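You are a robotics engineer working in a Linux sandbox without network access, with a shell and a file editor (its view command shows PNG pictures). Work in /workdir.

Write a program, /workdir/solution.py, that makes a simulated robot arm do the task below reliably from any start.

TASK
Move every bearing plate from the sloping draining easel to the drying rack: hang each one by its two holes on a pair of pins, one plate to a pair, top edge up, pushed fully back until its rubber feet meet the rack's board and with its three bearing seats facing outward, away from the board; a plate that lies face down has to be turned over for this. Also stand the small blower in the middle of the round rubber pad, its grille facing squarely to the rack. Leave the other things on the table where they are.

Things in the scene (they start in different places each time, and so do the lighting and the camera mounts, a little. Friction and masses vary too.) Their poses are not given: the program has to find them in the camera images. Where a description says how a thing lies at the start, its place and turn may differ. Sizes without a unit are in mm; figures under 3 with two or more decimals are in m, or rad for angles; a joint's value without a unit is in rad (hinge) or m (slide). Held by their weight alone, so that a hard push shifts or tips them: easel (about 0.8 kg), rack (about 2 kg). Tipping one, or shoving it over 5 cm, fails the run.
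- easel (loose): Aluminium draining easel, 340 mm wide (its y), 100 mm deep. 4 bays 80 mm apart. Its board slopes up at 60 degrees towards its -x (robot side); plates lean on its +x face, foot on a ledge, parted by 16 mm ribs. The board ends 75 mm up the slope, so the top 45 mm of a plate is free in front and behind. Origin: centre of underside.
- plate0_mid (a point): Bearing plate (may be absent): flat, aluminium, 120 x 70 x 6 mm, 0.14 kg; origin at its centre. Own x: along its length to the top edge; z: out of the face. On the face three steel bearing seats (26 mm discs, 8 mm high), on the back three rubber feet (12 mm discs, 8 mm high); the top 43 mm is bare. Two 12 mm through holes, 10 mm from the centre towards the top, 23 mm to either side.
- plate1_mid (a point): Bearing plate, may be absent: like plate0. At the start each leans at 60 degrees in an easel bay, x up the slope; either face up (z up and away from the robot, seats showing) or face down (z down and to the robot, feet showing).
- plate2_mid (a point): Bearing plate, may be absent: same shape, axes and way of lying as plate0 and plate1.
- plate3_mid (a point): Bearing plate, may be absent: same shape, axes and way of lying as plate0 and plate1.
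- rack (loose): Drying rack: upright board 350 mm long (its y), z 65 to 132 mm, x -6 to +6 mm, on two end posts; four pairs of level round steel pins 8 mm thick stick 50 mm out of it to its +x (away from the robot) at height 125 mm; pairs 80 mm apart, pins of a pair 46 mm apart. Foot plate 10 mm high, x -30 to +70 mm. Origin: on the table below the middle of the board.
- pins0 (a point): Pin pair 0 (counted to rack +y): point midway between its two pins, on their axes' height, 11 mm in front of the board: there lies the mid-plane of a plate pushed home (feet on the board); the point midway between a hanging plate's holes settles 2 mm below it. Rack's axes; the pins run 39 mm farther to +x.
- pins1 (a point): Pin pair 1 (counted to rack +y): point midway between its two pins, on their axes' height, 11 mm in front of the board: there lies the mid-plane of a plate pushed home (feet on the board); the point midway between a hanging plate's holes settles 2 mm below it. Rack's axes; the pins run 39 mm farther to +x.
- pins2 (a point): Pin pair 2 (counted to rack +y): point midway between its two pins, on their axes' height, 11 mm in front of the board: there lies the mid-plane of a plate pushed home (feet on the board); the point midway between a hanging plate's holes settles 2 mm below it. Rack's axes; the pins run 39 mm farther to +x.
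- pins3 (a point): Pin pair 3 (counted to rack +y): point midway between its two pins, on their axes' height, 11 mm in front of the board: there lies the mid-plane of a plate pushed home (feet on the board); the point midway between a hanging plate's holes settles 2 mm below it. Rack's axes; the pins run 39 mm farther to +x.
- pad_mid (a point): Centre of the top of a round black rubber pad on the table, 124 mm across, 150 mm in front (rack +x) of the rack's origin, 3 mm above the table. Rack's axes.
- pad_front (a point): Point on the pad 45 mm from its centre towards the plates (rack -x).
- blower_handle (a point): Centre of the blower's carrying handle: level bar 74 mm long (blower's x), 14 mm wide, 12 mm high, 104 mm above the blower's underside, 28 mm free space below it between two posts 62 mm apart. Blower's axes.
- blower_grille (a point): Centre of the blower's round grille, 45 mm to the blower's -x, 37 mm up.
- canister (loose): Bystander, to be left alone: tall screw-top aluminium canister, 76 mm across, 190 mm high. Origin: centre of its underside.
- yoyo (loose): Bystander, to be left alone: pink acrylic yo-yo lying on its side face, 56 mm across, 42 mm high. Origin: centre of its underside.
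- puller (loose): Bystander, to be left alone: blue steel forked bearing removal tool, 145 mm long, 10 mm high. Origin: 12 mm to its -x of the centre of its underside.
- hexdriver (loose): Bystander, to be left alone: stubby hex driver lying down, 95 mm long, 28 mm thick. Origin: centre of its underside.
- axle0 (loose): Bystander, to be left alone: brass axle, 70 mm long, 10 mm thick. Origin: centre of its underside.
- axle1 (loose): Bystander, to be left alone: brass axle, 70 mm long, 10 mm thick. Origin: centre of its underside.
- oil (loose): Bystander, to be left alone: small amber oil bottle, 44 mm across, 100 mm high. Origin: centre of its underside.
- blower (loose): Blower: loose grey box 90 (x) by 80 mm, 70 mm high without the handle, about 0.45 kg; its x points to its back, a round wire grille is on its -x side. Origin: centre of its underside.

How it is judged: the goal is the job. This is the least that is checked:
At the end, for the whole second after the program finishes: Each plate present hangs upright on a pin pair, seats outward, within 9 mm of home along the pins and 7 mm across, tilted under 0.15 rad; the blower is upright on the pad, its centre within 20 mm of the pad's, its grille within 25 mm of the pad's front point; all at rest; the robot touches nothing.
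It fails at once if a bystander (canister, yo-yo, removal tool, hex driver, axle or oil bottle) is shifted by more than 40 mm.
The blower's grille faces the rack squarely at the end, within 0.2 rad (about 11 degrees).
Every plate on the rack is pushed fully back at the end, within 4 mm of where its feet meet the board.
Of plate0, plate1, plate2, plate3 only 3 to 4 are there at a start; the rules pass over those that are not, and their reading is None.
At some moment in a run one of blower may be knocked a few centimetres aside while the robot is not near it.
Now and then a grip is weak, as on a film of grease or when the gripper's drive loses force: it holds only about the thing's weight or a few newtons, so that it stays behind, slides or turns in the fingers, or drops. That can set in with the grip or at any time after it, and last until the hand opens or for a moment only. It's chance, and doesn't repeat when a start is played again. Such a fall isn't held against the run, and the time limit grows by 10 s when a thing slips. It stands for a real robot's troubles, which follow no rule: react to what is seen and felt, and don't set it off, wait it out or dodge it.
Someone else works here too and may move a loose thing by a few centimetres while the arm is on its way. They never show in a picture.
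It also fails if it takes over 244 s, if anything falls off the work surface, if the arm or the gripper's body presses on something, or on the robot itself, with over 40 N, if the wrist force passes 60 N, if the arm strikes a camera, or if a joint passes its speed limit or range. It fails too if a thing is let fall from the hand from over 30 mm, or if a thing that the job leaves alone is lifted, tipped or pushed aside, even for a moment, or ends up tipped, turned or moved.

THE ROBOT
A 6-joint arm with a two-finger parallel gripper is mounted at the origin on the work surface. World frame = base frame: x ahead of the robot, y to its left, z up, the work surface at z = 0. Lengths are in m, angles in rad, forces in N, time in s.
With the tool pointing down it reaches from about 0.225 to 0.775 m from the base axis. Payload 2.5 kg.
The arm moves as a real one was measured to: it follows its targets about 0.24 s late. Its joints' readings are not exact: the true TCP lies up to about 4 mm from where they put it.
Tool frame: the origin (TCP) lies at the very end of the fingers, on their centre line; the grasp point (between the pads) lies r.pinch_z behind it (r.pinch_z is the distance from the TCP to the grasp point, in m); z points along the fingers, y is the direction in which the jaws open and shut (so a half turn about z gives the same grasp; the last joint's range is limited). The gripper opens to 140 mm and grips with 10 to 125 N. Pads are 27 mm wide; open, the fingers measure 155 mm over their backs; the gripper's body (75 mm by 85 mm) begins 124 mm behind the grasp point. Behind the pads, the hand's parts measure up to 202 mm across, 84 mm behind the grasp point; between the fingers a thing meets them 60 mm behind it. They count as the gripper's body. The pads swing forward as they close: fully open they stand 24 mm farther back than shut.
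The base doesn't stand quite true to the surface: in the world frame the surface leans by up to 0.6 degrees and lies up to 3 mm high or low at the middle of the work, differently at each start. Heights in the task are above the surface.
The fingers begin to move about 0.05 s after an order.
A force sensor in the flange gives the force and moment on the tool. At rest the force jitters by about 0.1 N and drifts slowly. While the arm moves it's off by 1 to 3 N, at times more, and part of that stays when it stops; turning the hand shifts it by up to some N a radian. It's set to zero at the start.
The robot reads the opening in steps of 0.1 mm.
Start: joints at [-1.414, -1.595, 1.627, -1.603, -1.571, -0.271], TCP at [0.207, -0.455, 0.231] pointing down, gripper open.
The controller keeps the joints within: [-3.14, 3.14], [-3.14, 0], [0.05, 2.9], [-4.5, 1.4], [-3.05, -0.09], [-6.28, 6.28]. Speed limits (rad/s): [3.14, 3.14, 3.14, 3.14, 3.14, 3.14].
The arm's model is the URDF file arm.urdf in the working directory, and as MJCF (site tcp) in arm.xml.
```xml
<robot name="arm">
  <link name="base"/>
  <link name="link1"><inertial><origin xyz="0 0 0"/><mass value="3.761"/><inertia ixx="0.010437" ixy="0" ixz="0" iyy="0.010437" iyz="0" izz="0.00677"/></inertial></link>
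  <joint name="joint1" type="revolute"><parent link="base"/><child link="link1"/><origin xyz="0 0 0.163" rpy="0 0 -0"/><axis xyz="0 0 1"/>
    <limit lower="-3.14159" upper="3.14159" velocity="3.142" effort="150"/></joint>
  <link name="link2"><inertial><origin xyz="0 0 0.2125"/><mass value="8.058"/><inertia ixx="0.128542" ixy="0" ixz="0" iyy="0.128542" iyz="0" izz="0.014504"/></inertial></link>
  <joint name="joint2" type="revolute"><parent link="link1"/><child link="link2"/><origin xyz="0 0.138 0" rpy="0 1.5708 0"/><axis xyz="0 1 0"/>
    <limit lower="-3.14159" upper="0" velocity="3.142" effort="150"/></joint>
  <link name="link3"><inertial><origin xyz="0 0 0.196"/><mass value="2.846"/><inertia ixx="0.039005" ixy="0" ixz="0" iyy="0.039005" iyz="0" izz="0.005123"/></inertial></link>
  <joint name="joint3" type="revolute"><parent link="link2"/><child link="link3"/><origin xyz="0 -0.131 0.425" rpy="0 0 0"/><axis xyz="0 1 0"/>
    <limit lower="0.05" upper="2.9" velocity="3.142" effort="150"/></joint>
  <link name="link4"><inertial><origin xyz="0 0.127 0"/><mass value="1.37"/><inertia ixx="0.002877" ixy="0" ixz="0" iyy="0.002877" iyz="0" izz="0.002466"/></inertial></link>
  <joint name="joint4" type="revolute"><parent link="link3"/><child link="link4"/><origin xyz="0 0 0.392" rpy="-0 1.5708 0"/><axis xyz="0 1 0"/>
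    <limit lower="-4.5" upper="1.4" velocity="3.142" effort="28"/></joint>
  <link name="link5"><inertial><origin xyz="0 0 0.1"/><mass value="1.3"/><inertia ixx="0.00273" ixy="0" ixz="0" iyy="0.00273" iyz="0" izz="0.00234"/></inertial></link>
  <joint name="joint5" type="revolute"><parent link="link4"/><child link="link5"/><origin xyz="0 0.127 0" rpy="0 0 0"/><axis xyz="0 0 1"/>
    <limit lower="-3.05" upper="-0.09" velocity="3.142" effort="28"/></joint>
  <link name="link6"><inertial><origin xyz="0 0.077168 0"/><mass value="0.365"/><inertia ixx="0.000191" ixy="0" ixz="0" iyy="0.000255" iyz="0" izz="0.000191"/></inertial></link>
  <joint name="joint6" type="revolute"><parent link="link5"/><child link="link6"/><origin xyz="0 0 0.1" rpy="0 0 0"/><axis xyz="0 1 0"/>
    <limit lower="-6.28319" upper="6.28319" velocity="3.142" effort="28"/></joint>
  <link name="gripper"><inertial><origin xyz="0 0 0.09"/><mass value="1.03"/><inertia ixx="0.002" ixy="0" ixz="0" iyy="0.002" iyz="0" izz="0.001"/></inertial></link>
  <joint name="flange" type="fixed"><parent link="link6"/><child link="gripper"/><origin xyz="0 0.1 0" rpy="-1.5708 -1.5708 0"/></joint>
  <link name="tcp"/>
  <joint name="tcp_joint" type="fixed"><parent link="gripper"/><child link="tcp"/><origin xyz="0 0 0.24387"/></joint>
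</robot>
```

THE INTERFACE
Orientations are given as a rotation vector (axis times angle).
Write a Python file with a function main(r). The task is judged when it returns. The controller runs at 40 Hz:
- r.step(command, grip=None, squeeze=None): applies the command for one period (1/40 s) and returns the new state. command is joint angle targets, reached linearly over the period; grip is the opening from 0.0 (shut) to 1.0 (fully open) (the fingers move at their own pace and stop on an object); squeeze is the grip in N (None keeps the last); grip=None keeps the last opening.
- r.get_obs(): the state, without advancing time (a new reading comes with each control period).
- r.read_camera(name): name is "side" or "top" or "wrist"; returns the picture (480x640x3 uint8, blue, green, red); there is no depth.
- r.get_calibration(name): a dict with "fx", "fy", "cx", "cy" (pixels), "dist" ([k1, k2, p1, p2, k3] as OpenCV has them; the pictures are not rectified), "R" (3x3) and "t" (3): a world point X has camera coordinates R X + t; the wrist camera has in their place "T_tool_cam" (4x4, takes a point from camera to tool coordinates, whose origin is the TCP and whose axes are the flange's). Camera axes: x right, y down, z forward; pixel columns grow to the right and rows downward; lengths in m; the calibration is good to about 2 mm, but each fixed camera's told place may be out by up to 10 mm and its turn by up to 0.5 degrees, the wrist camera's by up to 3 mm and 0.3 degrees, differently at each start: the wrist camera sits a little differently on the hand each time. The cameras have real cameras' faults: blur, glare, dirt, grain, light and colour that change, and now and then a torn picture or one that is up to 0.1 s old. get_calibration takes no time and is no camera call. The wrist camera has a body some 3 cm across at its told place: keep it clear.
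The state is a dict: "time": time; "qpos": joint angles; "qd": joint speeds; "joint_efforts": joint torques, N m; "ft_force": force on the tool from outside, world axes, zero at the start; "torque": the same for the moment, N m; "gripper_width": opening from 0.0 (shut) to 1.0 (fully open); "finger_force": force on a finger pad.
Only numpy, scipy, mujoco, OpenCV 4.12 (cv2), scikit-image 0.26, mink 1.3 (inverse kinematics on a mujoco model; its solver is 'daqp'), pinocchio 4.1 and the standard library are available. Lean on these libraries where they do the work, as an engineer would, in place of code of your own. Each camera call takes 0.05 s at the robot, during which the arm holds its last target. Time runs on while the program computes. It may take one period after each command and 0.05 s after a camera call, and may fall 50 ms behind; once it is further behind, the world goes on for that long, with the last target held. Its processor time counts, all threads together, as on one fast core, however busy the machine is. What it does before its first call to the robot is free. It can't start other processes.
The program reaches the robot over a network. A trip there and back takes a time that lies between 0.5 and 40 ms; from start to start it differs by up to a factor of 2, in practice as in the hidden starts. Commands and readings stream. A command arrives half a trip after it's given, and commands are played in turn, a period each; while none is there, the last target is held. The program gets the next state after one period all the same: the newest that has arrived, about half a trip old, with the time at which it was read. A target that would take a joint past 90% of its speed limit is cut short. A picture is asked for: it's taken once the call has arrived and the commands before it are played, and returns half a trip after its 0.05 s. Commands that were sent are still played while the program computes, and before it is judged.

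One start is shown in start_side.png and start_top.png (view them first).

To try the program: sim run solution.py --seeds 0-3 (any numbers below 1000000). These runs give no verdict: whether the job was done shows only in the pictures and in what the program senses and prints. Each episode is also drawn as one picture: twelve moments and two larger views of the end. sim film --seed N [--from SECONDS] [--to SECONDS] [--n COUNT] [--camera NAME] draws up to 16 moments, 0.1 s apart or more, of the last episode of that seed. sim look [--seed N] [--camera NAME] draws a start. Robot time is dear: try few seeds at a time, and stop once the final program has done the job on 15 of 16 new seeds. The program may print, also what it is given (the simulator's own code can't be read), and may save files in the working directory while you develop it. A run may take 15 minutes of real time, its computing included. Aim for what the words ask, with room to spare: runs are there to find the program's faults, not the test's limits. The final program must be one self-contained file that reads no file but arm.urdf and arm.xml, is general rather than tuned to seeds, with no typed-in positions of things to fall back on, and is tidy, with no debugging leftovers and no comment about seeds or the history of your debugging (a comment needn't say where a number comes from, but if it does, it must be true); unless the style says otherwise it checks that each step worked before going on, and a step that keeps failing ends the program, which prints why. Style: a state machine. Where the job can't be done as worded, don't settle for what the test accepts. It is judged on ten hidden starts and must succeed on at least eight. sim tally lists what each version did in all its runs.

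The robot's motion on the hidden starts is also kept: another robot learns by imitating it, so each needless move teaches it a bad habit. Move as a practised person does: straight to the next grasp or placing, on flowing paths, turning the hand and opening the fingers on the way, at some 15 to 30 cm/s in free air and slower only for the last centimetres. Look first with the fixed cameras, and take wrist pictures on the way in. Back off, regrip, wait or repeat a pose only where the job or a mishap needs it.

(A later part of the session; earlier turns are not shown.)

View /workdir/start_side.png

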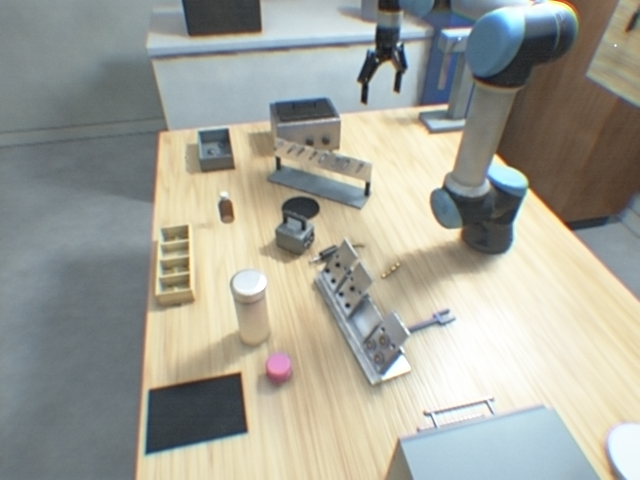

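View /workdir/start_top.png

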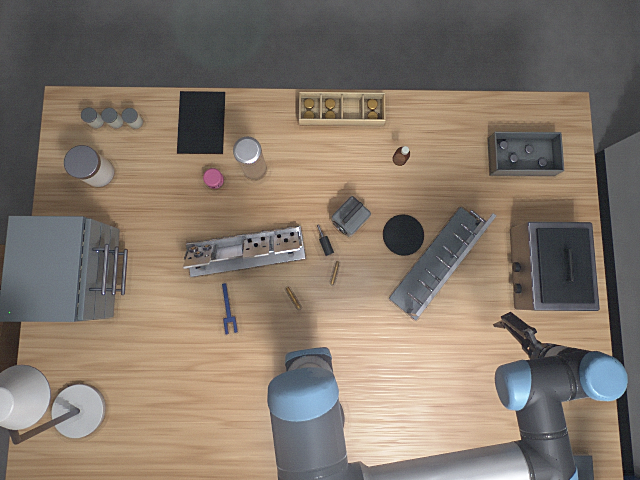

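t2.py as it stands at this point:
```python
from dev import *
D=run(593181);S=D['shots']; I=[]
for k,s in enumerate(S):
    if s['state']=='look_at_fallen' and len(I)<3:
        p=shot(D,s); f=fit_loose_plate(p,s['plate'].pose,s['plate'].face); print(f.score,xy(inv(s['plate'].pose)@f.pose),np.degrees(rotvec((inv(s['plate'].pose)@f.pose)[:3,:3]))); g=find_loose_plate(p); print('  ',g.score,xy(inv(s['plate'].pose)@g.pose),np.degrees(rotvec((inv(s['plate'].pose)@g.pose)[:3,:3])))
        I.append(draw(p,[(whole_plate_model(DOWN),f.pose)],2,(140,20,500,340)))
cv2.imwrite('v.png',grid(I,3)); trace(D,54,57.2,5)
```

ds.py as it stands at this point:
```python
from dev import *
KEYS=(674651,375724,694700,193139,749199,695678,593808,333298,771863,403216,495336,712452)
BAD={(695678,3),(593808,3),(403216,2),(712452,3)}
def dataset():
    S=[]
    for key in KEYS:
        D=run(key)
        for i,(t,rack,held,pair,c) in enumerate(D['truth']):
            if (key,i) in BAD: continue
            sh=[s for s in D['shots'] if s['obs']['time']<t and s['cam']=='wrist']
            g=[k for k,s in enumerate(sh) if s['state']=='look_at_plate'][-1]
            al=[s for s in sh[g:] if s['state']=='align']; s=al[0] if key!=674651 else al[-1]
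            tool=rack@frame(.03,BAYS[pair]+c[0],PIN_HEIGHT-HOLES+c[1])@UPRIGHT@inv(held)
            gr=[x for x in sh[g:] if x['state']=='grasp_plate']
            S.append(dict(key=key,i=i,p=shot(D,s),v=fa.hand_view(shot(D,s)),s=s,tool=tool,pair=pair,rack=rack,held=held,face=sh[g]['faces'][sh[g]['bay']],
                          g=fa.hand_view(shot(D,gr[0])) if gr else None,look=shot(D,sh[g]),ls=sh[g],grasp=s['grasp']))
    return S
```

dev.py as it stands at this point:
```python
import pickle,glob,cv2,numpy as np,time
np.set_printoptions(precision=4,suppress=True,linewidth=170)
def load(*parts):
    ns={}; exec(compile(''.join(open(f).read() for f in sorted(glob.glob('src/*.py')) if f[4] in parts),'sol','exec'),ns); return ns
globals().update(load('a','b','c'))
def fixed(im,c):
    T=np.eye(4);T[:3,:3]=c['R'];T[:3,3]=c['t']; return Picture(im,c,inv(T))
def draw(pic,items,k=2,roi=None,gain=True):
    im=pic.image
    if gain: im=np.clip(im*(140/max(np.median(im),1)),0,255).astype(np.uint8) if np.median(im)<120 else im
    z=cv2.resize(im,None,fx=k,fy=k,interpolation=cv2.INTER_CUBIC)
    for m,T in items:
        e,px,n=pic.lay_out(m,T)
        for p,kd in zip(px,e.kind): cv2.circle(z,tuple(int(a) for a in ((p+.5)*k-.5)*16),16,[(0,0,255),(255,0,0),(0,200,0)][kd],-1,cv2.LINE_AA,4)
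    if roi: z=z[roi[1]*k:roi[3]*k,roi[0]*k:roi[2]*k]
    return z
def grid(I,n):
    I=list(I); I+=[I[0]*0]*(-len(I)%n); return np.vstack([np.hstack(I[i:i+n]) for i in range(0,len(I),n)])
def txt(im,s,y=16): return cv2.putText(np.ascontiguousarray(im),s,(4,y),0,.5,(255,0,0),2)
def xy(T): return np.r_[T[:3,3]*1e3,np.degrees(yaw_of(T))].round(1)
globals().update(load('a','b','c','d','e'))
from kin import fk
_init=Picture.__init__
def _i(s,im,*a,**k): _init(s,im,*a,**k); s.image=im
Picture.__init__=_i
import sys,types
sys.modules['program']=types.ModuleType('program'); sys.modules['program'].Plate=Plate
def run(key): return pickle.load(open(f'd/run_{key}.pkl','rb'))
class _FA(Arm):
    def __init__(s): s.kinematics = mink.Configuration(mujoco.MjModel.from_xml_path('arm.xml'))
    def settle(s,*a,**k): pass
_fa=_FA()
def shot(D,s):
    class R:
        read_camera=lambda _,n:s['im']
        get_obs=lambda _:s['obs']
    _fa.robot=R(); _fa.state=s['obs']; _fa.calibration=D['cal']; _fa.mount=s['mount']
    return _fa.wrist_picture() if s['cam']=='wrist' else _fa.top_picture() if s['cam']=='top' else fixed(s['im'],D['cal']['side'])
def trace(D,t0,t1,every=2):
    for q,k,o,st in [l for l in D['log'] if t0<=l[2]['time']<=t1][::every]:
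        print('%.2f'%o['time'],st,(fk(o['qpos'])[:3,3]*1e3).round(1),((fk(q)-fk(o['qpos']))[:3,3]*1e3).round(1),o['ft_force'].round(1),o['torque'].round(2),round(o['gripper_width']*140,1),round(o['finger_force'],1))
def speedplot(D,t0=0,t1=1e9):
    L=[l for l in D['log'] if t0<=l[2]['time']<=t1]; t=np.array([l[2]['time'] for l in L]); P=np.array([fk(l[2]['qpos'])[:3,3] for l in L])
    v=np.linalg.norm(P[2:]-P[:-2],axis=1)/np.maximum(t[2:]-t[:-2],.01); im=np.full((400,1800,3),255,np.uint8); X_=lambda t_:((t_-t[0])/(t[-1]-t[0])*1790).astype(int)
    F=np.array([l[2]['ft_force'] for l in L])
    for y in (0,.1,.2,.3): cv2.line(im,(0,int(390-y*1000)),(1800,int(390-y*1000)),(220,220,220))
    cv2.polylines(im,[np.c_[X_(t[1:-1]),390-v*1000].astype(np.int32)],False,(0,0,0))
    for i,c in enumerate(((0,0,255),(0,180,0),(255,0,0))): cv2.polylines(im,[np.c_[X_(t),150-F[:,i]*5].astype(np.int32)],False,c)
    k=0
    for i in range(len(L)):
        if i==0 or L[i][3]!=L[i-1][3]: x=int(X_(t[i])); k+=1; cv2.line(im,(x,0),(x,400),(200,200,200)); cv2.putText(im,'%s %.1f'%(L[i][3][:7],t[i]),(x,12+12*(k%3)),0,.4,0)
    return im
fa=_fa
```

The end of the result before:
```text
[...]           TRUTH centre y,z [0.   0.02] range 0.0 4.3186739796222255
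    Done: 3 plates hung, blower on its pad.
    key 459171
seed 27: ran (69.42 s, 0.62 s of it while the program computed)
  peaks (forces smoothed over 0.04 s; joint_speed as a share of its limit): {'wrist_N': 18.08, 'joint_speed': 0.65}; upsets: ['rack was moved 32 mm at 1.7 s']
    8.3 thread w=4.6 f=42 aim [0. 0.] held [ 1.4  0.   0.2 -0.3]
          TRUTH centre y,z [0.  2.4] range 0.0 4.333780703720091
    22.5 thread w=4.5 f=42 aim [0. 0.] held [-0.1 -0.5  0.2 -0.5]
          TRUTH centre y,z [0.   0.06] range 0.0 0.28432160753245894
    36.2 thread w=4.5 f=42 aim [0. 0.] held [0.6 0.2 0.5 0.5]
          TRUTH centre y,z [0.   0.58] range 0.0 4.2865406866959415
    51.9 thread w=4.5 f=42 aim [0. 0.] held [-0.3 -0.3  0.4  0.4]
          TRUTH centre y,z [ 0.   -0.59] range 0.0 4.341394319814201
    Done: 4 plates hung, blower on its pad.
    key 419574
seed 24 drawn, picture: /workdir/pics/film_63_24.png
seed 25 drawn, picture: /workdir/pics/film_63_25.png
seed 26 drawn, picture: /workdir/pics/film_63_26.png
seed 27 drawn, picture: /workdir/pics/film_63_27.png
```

```bash
cd /workdir; grep -E "^seed.*ran|leaning|measure_|TRUTH|trying|thread|carry_plate" out.txt | cut -c1-110; cat > t2.py <<'E'
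from dev import *
for key in (475589,418343,459171,419574):
    D=run(key);S=D['shots']; n=0
    for k,s in enumerate(S):
        if s['state']=='after' and S[k-1]['state']!='after':
            b=[x for x in S[:k] if x['state']=='check_home'][-1]; out=[]
            for x in (b,s,S[k+1]):
                v=fa.hand_view(shot(D,x)); st=b['held']@frame(-.002 if x is not b else 0)
                r=v.search(held_model,turns(st,.01,.01),(.004,.004),.0005,.8,(X,Z)); f=v.refine(held_model,r.pose,(.005,.005,.001,0,.005,.01),(2,1.5,1.5),st)
                out.append(apply(inv(b['held']),f.pose[:3,3]))
            c=D['truth'][n][4][1]-b['aim'][1]; n+=1
            print(key,'truth drop %.2f'%(2.15-c*1e3),'measured',[round((out[0][0]-o[0])*1e3,2) for o in out[1:]],'dy',[round((out[0][1]-o[1])*1e3,2) for o in out[1:]],'home raw %.2f'%(out[0][0]*1e3))
E
python3 t2.py
```

```text
seed 24: ran (64.48 s, 1.07 s of it while the program computed)
          find_leaning_plate 0.74 face -1 d=[ 6.2 -8.2  0.  -1. ] lean 60.0
    5.7 carry_plate w=4.6 f=42 
          measure_rack 0.63 d=[ -3.7 -16.2  -2.8  -0.1] tilt [-0.13 -0.04]
          measure_held 0.84 [ 1.6 -0.8  0.4 -0.5] | 0.84 [ 1.8 -0.8  0.4 -0.6]
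    8.8 thread w=4.6 f=42 aim [0. 0.] held [ 1.6 -0.8  0.4 -0.5]
          measure_rack 0.66 d=[-1.5 -0.3 -0.1 -0.1] tilt [ 0.07 -0.05]
          TRUTH centre y,z [ 0.   -0.71] range 0.0 4.325104615078984
          find_leaning_plate 0.68 face 1 d=[-0.5 -7.9 -0.   0.3] lean 60.0
    21.3 s: plate not between the fingers; trying again
          find_leaning_plate 0.67 face 1 d=[-0.1 -0.3 -0.   0.2] lean 60.0
    24.9 carry_plate w=4.5 f=42 
          measure_rack 0.73 d=[1.4 0.2 0.2 0.3] tilt [ 0.01 -0.06]
          measure_held 0.79 [ 1.6 -0.2  0.5  0.3] | 0.79 [ 1.4 -0.2  0.5  0.3]
    28.4 thread w=4.5 f=42 aim [0. 0.] held [ 1.  -0.2  0.5  0.3]
          measure_rack 0.62 d=[-0.6 -0.3 -0.2 -0. ] tilt [ 0.1  -0.03]
          TRUTH centre y,z [ 0.   -0.34] range 0.0 4.327169043817802
          find_leaning_plate 0.67 face 1 d=[ 0.7  2.7 -0.  -0. ] lean 60.0
    41.0 carry_plate w=4.5 f=42 
          measure_rack 0.65 d=[0.9 0.3 0.2 0. ] tilt [ 0.06 -0.08]
          measure_held 0.73 [-0.6 -0.6  0.5  0.1] | 0.73 [-0.4 -0.5  0.5  0.1]
    45.2 thread w=4.5 f=42 aim [0. 0.] held [-0.3 -0.6  0.5  0.1]
          measure_rack 0.61 d=[-1.3 -0.3 -0.3 -0.1] tilt [ 0.09 -0.08]
          TRUTH centre y,z [ 0.   -1.92] range 0.0 4.241657734076865
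          measure_rack 0.60 d=[-0.5  1.8 -0.8  0.1] tilt [ 0.34 -0.06]
          measure_rack 0.63 d=[-0.2 -0.2  0.2 -0.2] tilt [0.27 0.02]
seed 25: ran (55.68 s, 1.13 s of it while the program computed)
          find_leaning_plate 0.81 face -1 d=[ 9.2  4.8 -0.  -0.2] lean 60.0
    4.8 carry_plate w=4.5 f=42 
          measure_rack 0.70 d=[ 5.4 -7.8  0.7 -0.6] tilt [-0.6  -0.11]
          measure_held 0.86 [-2.2 -0.9  0.2  0.1] | 0.86 [-2.2 -0.9  0.2  0.1]
    7.7 thread w=5.5 f=14 aim [0. 0.] held [-2.2 -0.9  0.2  0.1]
    9.1 s: plate missed the pins; trying again
          measure_rack 0.73 d=[-0.6 -0.5  0.2  0.6] tilt [-0.73 -0.18]
          measure_held 0.74 [-7.7 -0.   0.2 -0.7] | 0.74 [-7.7 -0.   0.2 -0.7]
    9.3 thread w=4.1 f=43 aim [0. 0.] held [-7.7 -0.   0.2 -0.7]
          measure_rack 0.66 d=[-0.7 -0.4  0.1 -0.1] tilt [-0.92 -0.25]
          TRUTH centre y,z [0.   0.29] range 0.0 3.890129420697941
          find_leaning_plate 0.71 face 1 d=[-0.6 -1.7 -0.   0.1] lean 60.0
    19.9 carry_plate w=4.5 f=41 
          measure_rack 0.76 d=[ 0.5  0.8  0.2 -0. ] tilt [-0.86 -0.25]
          measure_held 0.82 [-9.3 -0.7  0.3 -0.8] | 0.82 [-9.5 -0.7  0.3 -0.8]
    22.7 thread w=4.1 f=43 aim [0. 0.] held [-9.3 -0.7  0.3 -0.8]
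          measure_rack 0.66 d=[-0.2 -0.7 -0.1 -0. ] tilt [-0.95 -0.23]
          TRUTH centre y,z [ 0.   -2.09] range 0.0 4.1378266139038695
          find_leaning_plate 0.70 face 1 d=[-1.  -3.6 -0.  -0.2] lean 60.0
    34.4 carry_plate w=4.4 f=42 
          measure_rack 0.64 d=[ 0.2  0.9 -0.3  0.1] tilt [-0.87 -0.16]
          measure_held 0.80 [-2.7 -0.6  0.1  0.3] | 0.80 [-2.6 -0.6  0.1  0.3]
    37.9 thread w=4.4 f=42 aim [0. 0.] held [-1.6 -0.6  0.1  0.3]
          measure_rack 0.71 d=[ 0.3 -0.6 -0.   0. ] tilt [-0.98 -0.02]
          TRUTH centre y,z [ 0.   -0.22] range 0.0 4.198705633564059
          measure_rack 0.70 d=[-3.   3.2  0.1  0. ] tilt [-1.16  0.07]
          measure_rack 0.71 d=[0.1 0.1 0.7 0.2] tilt [-1.17  0.2 ]
seed 26: ran (62.31 s, 0.83 s of it while the program computed)
          find_leaning_plate 0.80 face -1 d=[ 9.7 -1.3 -0.  -0.1] lean 60.0
    5.8 carry_plate w=4.3 f=42 
          measure_rack 0.61 d=[  6.9 -14.3  -0.3   0.1] tilt [-0.21 -0.03]
          measure_held 0.65 [-4.7 -1.   0.4 -0.2] | 0.71 [-11.   -3.5   0.5  -2.3]
    9.1 thread w=4.3 f=42 aim [0. 0.] held [-4.7 -1.   0.4 -0.2]
    10.5 s: plate missed the pins; trying again
          measure_rack 0.67 d=[-1.4 -0.4 -0.3  1. ] tilt [-0.46 -0.06]
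          measure_held 0.64 [-3.1 -0.1  0.4  0.4] | 0.73 [-9.8 -3.3  0.6 -2.3]
    10.8 thread w=4.3 f=42 aim [0. 0.] held [-9.8 -3.3  0.6 -2.3]
    11.9 s: plate missed the pins; trying again
          measure_rack 0.67 d=[-1.7 -0.2 -0.4  0.8] tilt [-0.75 -0.08]
          measure_held 0.64 [-3.6 -0.2  0.4  0.4] | 0.74 [-9.9 -3.3  0.5 -2.3]
    12.1 thread w=4.3 f=42 aim [ 0.2 -0.6] held [-3.6 -0.2  0.4  0.4]
          measure_rack 0.63 d=[-0.6 -0.6 -0.6 -0.1] tilt [-0.63 -0.16]
          TRUTH centre y,z [ 0.2  -0.22] range 0.0 4.009711956228595
          find_leaning_plate 0.80 face -1 d=[ 0.6  1.8 -0.  -0.4] lean 60.0
    23.7 carry_plate w=4.5 f=42 
          measure_rack 0.69 d=[  7.5 -14.2   0.2   0.1] tilt [-0.16 -0.02]
          measure_held 0.65 [ 0.5 -0.3  0.  -0.4] | 0.67 [-9.9 -4.5  0.1 -4.2]
    27.5 thread w=4.5 f=42 aim [0. 0.] held [ 0.5 -0.3  0.  -0.4]
          measure_rack 0.62 d=[-0.6 -1.2  0.3  0.3] tilt [-0.55 -0.01]
          TRUTH centre y,z [0.   2.04] range 0.0 4.429081305102126
          find_leaning_plate 0.64 face 1 d=[-0.9 -1.1 -0.   0.4] lean 60.0
    40.3 carry_plate w=4.4 f=42 
          measure_rack 0.61 d=[0.6 0.9 0.  0.1] tilt [-0.62 -0.02]
          measure_held 0.66 [-1.2  0.  -0.1  0.2] | 0.66 [-1.3  0.  -0.1  0.2]
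    44.6 thread w=4.4 f=42 aim [0. 0.] held [-0.6  0.  -0.1  0.2]
          measure_rack 0.64 d=[-0.1 -0.9  0.  -0.1] tilt [-0.59 -0.07]
          TRUTH centre y,z [0.   0.02] range 0.0 4.3186739796222255
          measure_rack 0.61 d=[-1.1  1.8 -1.   0.1] tilt [-0.32 -0.02]
          measure_rack 0.64 d=[-0.3  0.1  0.9 -0.1] tilt [-0.59  0.01]
seed 27: ran (69.42 s, 0.62 s of it while the program computed)
          find_leaning_plate 0.77 face -1 d=[-8.  10.7  0.  -0. ] lean 60.0
    5.2 carry_plate w=4.6 f=42 
          measure_rack 0.83 d=[ 0.7 10.5 -0.8 -0. ] tilt [ 0.13 -0.06]
          measure_held 0.86 [ 1.4  0.   0.2 -0.3] | 0.86 [ 1.3  0.   0.2 -0.3]
    8.3 thread w=4.6 f=42 aim [0. 0.] held [ 1.4  0.   0.2 -0.3]
          measure_rack 0.68 d=[-1.1 -0.2 -0.1  0.2] tilt [-0.12 -0.06]
          TRUTH centre y,z [0.  2.4] range 0.0 4.333780703720091
          find_leaning_plate 0.81 face -1 d=[ 0.2 -0.1 -0.  -0.3] lean 60.0
    19.6 carry_plate w=4.5 f=42 
          measure_rack 0.81 d=[ 0.6  0.2 -0.   0.2] tilt [ 0.19 -0.05]
          measure_held 0.83 [-0.2 -0.5  0.2 -0.5] | 0.83 [-0.  -0.5  0.2 -0.5]
    22.5 thread w=4.5 f=42 aim [0. 0.] held [-0.1 -0.5  0.2 -0.5]
          measure_rack 0.67 d=[-0.8 -0.   0.3 -0. ] tilt [-0.21 -0.05]
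          TRUTH centre y,z [0.   0.06] range 0.0 0.28432160753245894
          find_leaning_plate 0.66 face 1 d=[-1.6 -6.8  0.   0.1] lean 60.0
    33.0 carry_plate w=4.5 f=42 
          measure_rack 0.71 d=[-0.1 -0.4  0.4  0.3] tilt [ 0.09 -0.17]
          measure_held 0.81 [0.9 0.2 0.5 0.5] | 0.83 [2.3 0.4 0.4 0.6]
    36.2 thread w=4.5 f=42 aim [0. 0.] held [0.6 0.2 0.5 0.5]
          measure_rack 0.65 d=[-0.6  0.1 -0.1 -0.2] tilt [-0.16 -0.12]
          TRUTH centre y,z [0.   0.58] range 0.0 4.2865406866959415
          find_leaning_plate 0.66 face 1 d=[-0.6  3.5 -0.   0.3] lean 60.0
    48.2 carry_plate w=4.5 f=42 
          measure_rack 0.76 d=[-0.2 -0.2  0.1  0. ] tilt [-0.01 -0.28]
          measure_held 0.81 [-0.5 -0.3  0.4  0.4] | 0.81 [-0.7 -0.4  0.4  0.5]
    51.9 thread w=4.5 f=42 aim [0. 0.] held [-0.3 -0.3  0.4  0.4]
          measure_rack 0.72 d=[-0.5 -0.4 -0.  -0.1] tilt [-0.12 -0.23]
          TRUTH centre y,z [ 0.   -0.59] range 0.0 4.341394319814201
          measure_rack 0.64 d=[-0.4  2.2  0.1 -0.4] tilt [ 0.24 -0.26]
          measure_rack 0.71 d=[-0.   0.3  0.2  0. ] tilt [ 0.45 -0.2 ]
Traceback (most recent call last):
  File "/workdir/t2.py", line 3, in <module>
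    D=run(key);S=D['shots']; n=0
  File "/workdir/dev.py", line 28, in run
    def run(key): return pickle.load(open(f'd/run_{key}.pkl','rb'))
                         ~~~~~~~~~~~^^^^^^^^^^^^^^^^^^^^^^^^^^^^^^^
AttributeError: Can't get attribute 'Grip' on <module 'program'>
```

```bash
cd /workdir; sed -i "s/sys.modules\['program'\].Plate=Plate/&; sys.modules['program'].Grip=Grip/" dev.py; python3 t2.py; cat ds.py; cat > t4.py <<'E'
from dev import *
I=[]
for key in (475589,418343,459171,419574):
    D=run(key);S=D['shots']; n=0
    for k,s in enumerate(S):
        if s['state']=='check_home':
            b=[x for x in S[:k] if x['state']=='align'][-1]; c=D['truth'][n][4][1]*1e3; n+=1
            v=fa.hand_view(shot(D,b)); v.image=b['im']; T=s['held']
            ims=[]
            for y in (.035,-.035):
                u,w=v.project(apply(T,[(.06,y,0)]))[0].round().astype(int); ims.append(draw(v,[(held_model,T)],6,(u-12,w-14,u+12,w+14)))
            I.append(txt(np.vstack(ims),'%.1f'%c))
cv2.imwrite('v.png',grid(I,13))
D=run(475589); s=[s for s in D['shots'] if s['state']=='grasp_plate' and s['cam']=='wrist'][1]; v=fa.hand_view(shot(D,s)); v.image=s['im']
e=v.search(top_edge_model, [HELD @ frame(x) for x in span(0.005, 0.0025)],(0.005, 0.006), 0.0005, 0.8); print(e.score,xy(inv(HELD)@e.pose)); trace(D,19.5,21.5,6)
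cv2.imwrite('v2.png',draw(v,[(top_edge_model,e.pose)],3,(200,150,420,400)))
E
python3 t4.py
```

View /workdir/v.png

View /workdir/v2.png

```text
475589 truth drop 2.86 measured [np.float64(1.69), np.float64(1.82)] dy [np.float64(-0.11), np.float64(-0.1)] home raw -0.71
475589 truth drop 2.49 measured [np.float64(2.97), np.float64(2.91)] dy [np.float64(0.24), np.float64(0.23)] home raw 0.18
475589 truth drop 4.07 measured [np.float64(4.47), np.float64(4.5)] dy [np.float64(0.86), np.float64(0.83)] home raw 1.58
418343 truth drop 1.86 measured [np.float64(2.94), np.float64(0.35)] dy [np.float64(0.77), np.float64(-0.24)] home raw -2.06
418343 truth drop 4.24 measured [np.float64(-3.44), np.float64(-3.34)] dy [np.float64(-1.37), np.float64(-1.34)] home raw -4.29
418343 truth drop 2.37 measured [np.float64(2.02), np.float64(1.92)] dy [np.float64(0.36), np.float64(0.34)] home raw -0.05
459171 truth drop 1.77 measured [np.float64(1.88), np.float64(1.95)] dy [np.float64(-0.21), np.float64(-0.18)] home raw -2.78
459171 truth drop 0.11 measured [np.float64(1.35), np.float64(1.33)] dy [np.float64(-0.42), np.float64(-0.42)] home raw -4.48
459171 truth drop 2.13 measured [np.float64(1.52), np.float64(1.65)] dy [np.float64(0.19), np.float64(0.3)] home raw -2.40
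419574 truth drop -0.25 measured [np.float64(1.82), np.float64(1.67)] dy [np.float64(-0.18), np.float64(-0.15)] home raw -0.10
419574 truth drop 2.09 measured [np.float64(0.02), np.float64(0.06)] dy [np.float64(0.04), np.float64(0.05)] home raw -1.93
419574 truth drop 1.57 measured [np.float64(1.45), np.float64(1.46)] dy [np.float64(-0.28), np.float64(-0.27)] home raw -0.33
419574 truth drop 2.74 measured [np.float64(2.51), np.float64(2.4)] dy [np.float64(0.27), np.float64(0.25)] home raw 0.72
from dev import *
KEYS=(674651,375724,694700,193139,749199,695678,593808,333298,771863,403216,495336,712452)
BAD={(695678,3),(593808,3),(403216,2),(712452,3)}
def dataset():
    S=[]
    for key in KEYS:
        D=run(key)
        for i,(t,rack,held,pair,c) in enumerate(D['truth']):
            if (key,i) in BAD: continue
            sh=[s for s in D['shots'] if s['obs']['time']<t and s['cam']=='wrist']
            g=[k for k,s in enumerate(sh) if s['state']=='look_at_plate'][-1]
            al=[s for s in sh[g:] if s['state']=='align']; s=al[0] if key!=674651 else al[-1]
            tool=rack@frame(.03,BAYS[pair]+c[0],PIN_HEIGHT-HOLES+c[1])@UPRIGHT@inv(held)
            gr=[x for x in sh[g:] if x['state']=='grasp_plate']
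            S.append(dict(key=key,i=i,p=shot(D,s),v=fa.hand_view(shot(D,s)),s=s,tool=tool,pair=pair,rack=rack,held=held,face=sh[g]['faces'][sh[g]['bay']],
                          g=fa.hand_view(shot(D,gr[0])) if gr else None,look=shot(D,sh[g]),ls=sh[g],grasp=s['grasp']))
    return S
0.3873711824417114 [ 5.  1. -1.  0.]
19.52 grasp_plate [586.9 226.8 149.6] [ -8.   -6.4 -17.5] [-1.6  2.1 -2. ] [-0.09  1.03  0.01] 36.0 0.0
19.67 grasp_plate [581.1 222.4 137.4] [ 3.2 -0.7 -8.9] [-0.3  1.2 -1.6] [-0.09  1.14  0.  ] 36.0 0.0
19.82 grasp_plate [582.6 221.8 132. ] [ 5.1  0.1 -9.3] [-0.9  0.9 -1.5] [-0.06  0.98  0.02] 36.0 0.0
19.97 grasp_plate [585.6 221.8 126.5] [ 5.5  0.2 -9.7] [-0.2  0.7 -0.6] [-0.05  0.98  0.03] 36.0 0.0
20.12 grasp_plate [588.9 221.9 120.7] [ 5.6  0.2 -9.9] [ 0.   1.  -0.7] [-0.05  0.97  0.01] 36.0 0.0
20.27 grasp_plate [592.2 222.  114.8] [ 5.4  0.2 -9.4] [-0.2  1.  -0.5] [-0.04  0.97  0.03] 36.0 0.0
20.42 grasp_plate [595.4 222.1 109.2] [ 2.7  0.1 -4.7] [-0.1  0.7 -1. ] [-0.06  0.97  0.03] 36.0 0.0
20.57 grasp_plate [597.2 222.1 106. ] [ 0.3  0.  -0.4] [-0.   1.3 -1.2] [-0.06  0.97  0.01] 36.0 0.0
20.79 grasp_plate [597.5 222.1 105.6] [-5.2 -0.2  9. ] [ 0.   1.  -1.3] [-0.05  0.97  0.02] 36.0 0.0
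20.94 grasp_plate [594.7 222.  110. ] [-13.9  -0.4  24.7] [ 0.6  0.1 -2. ] [-0.06  0.97  0.01] 36.0 0.0
21.09 grasp_plate [587.  221.8 124. ] [-14.4  -0.5  24.8] [ 0.4  1.2 -0.8] [-0.08  0.97  0.01] 36.0 0.0
21.24 grasp_plate [578.8 221.6 138.8] [-4.4 -0.2  6.9] [-0.1  0.  -1.2] [-0.07  0.98  0.01] 36.0 0.0
21.39 look_at_plate [575.4 221.5 144.6] [-0.3 -0.1  1.7] [-0.1  1.  -1.4] [-0.07  0.97  0.02] 36.0 0.0
```

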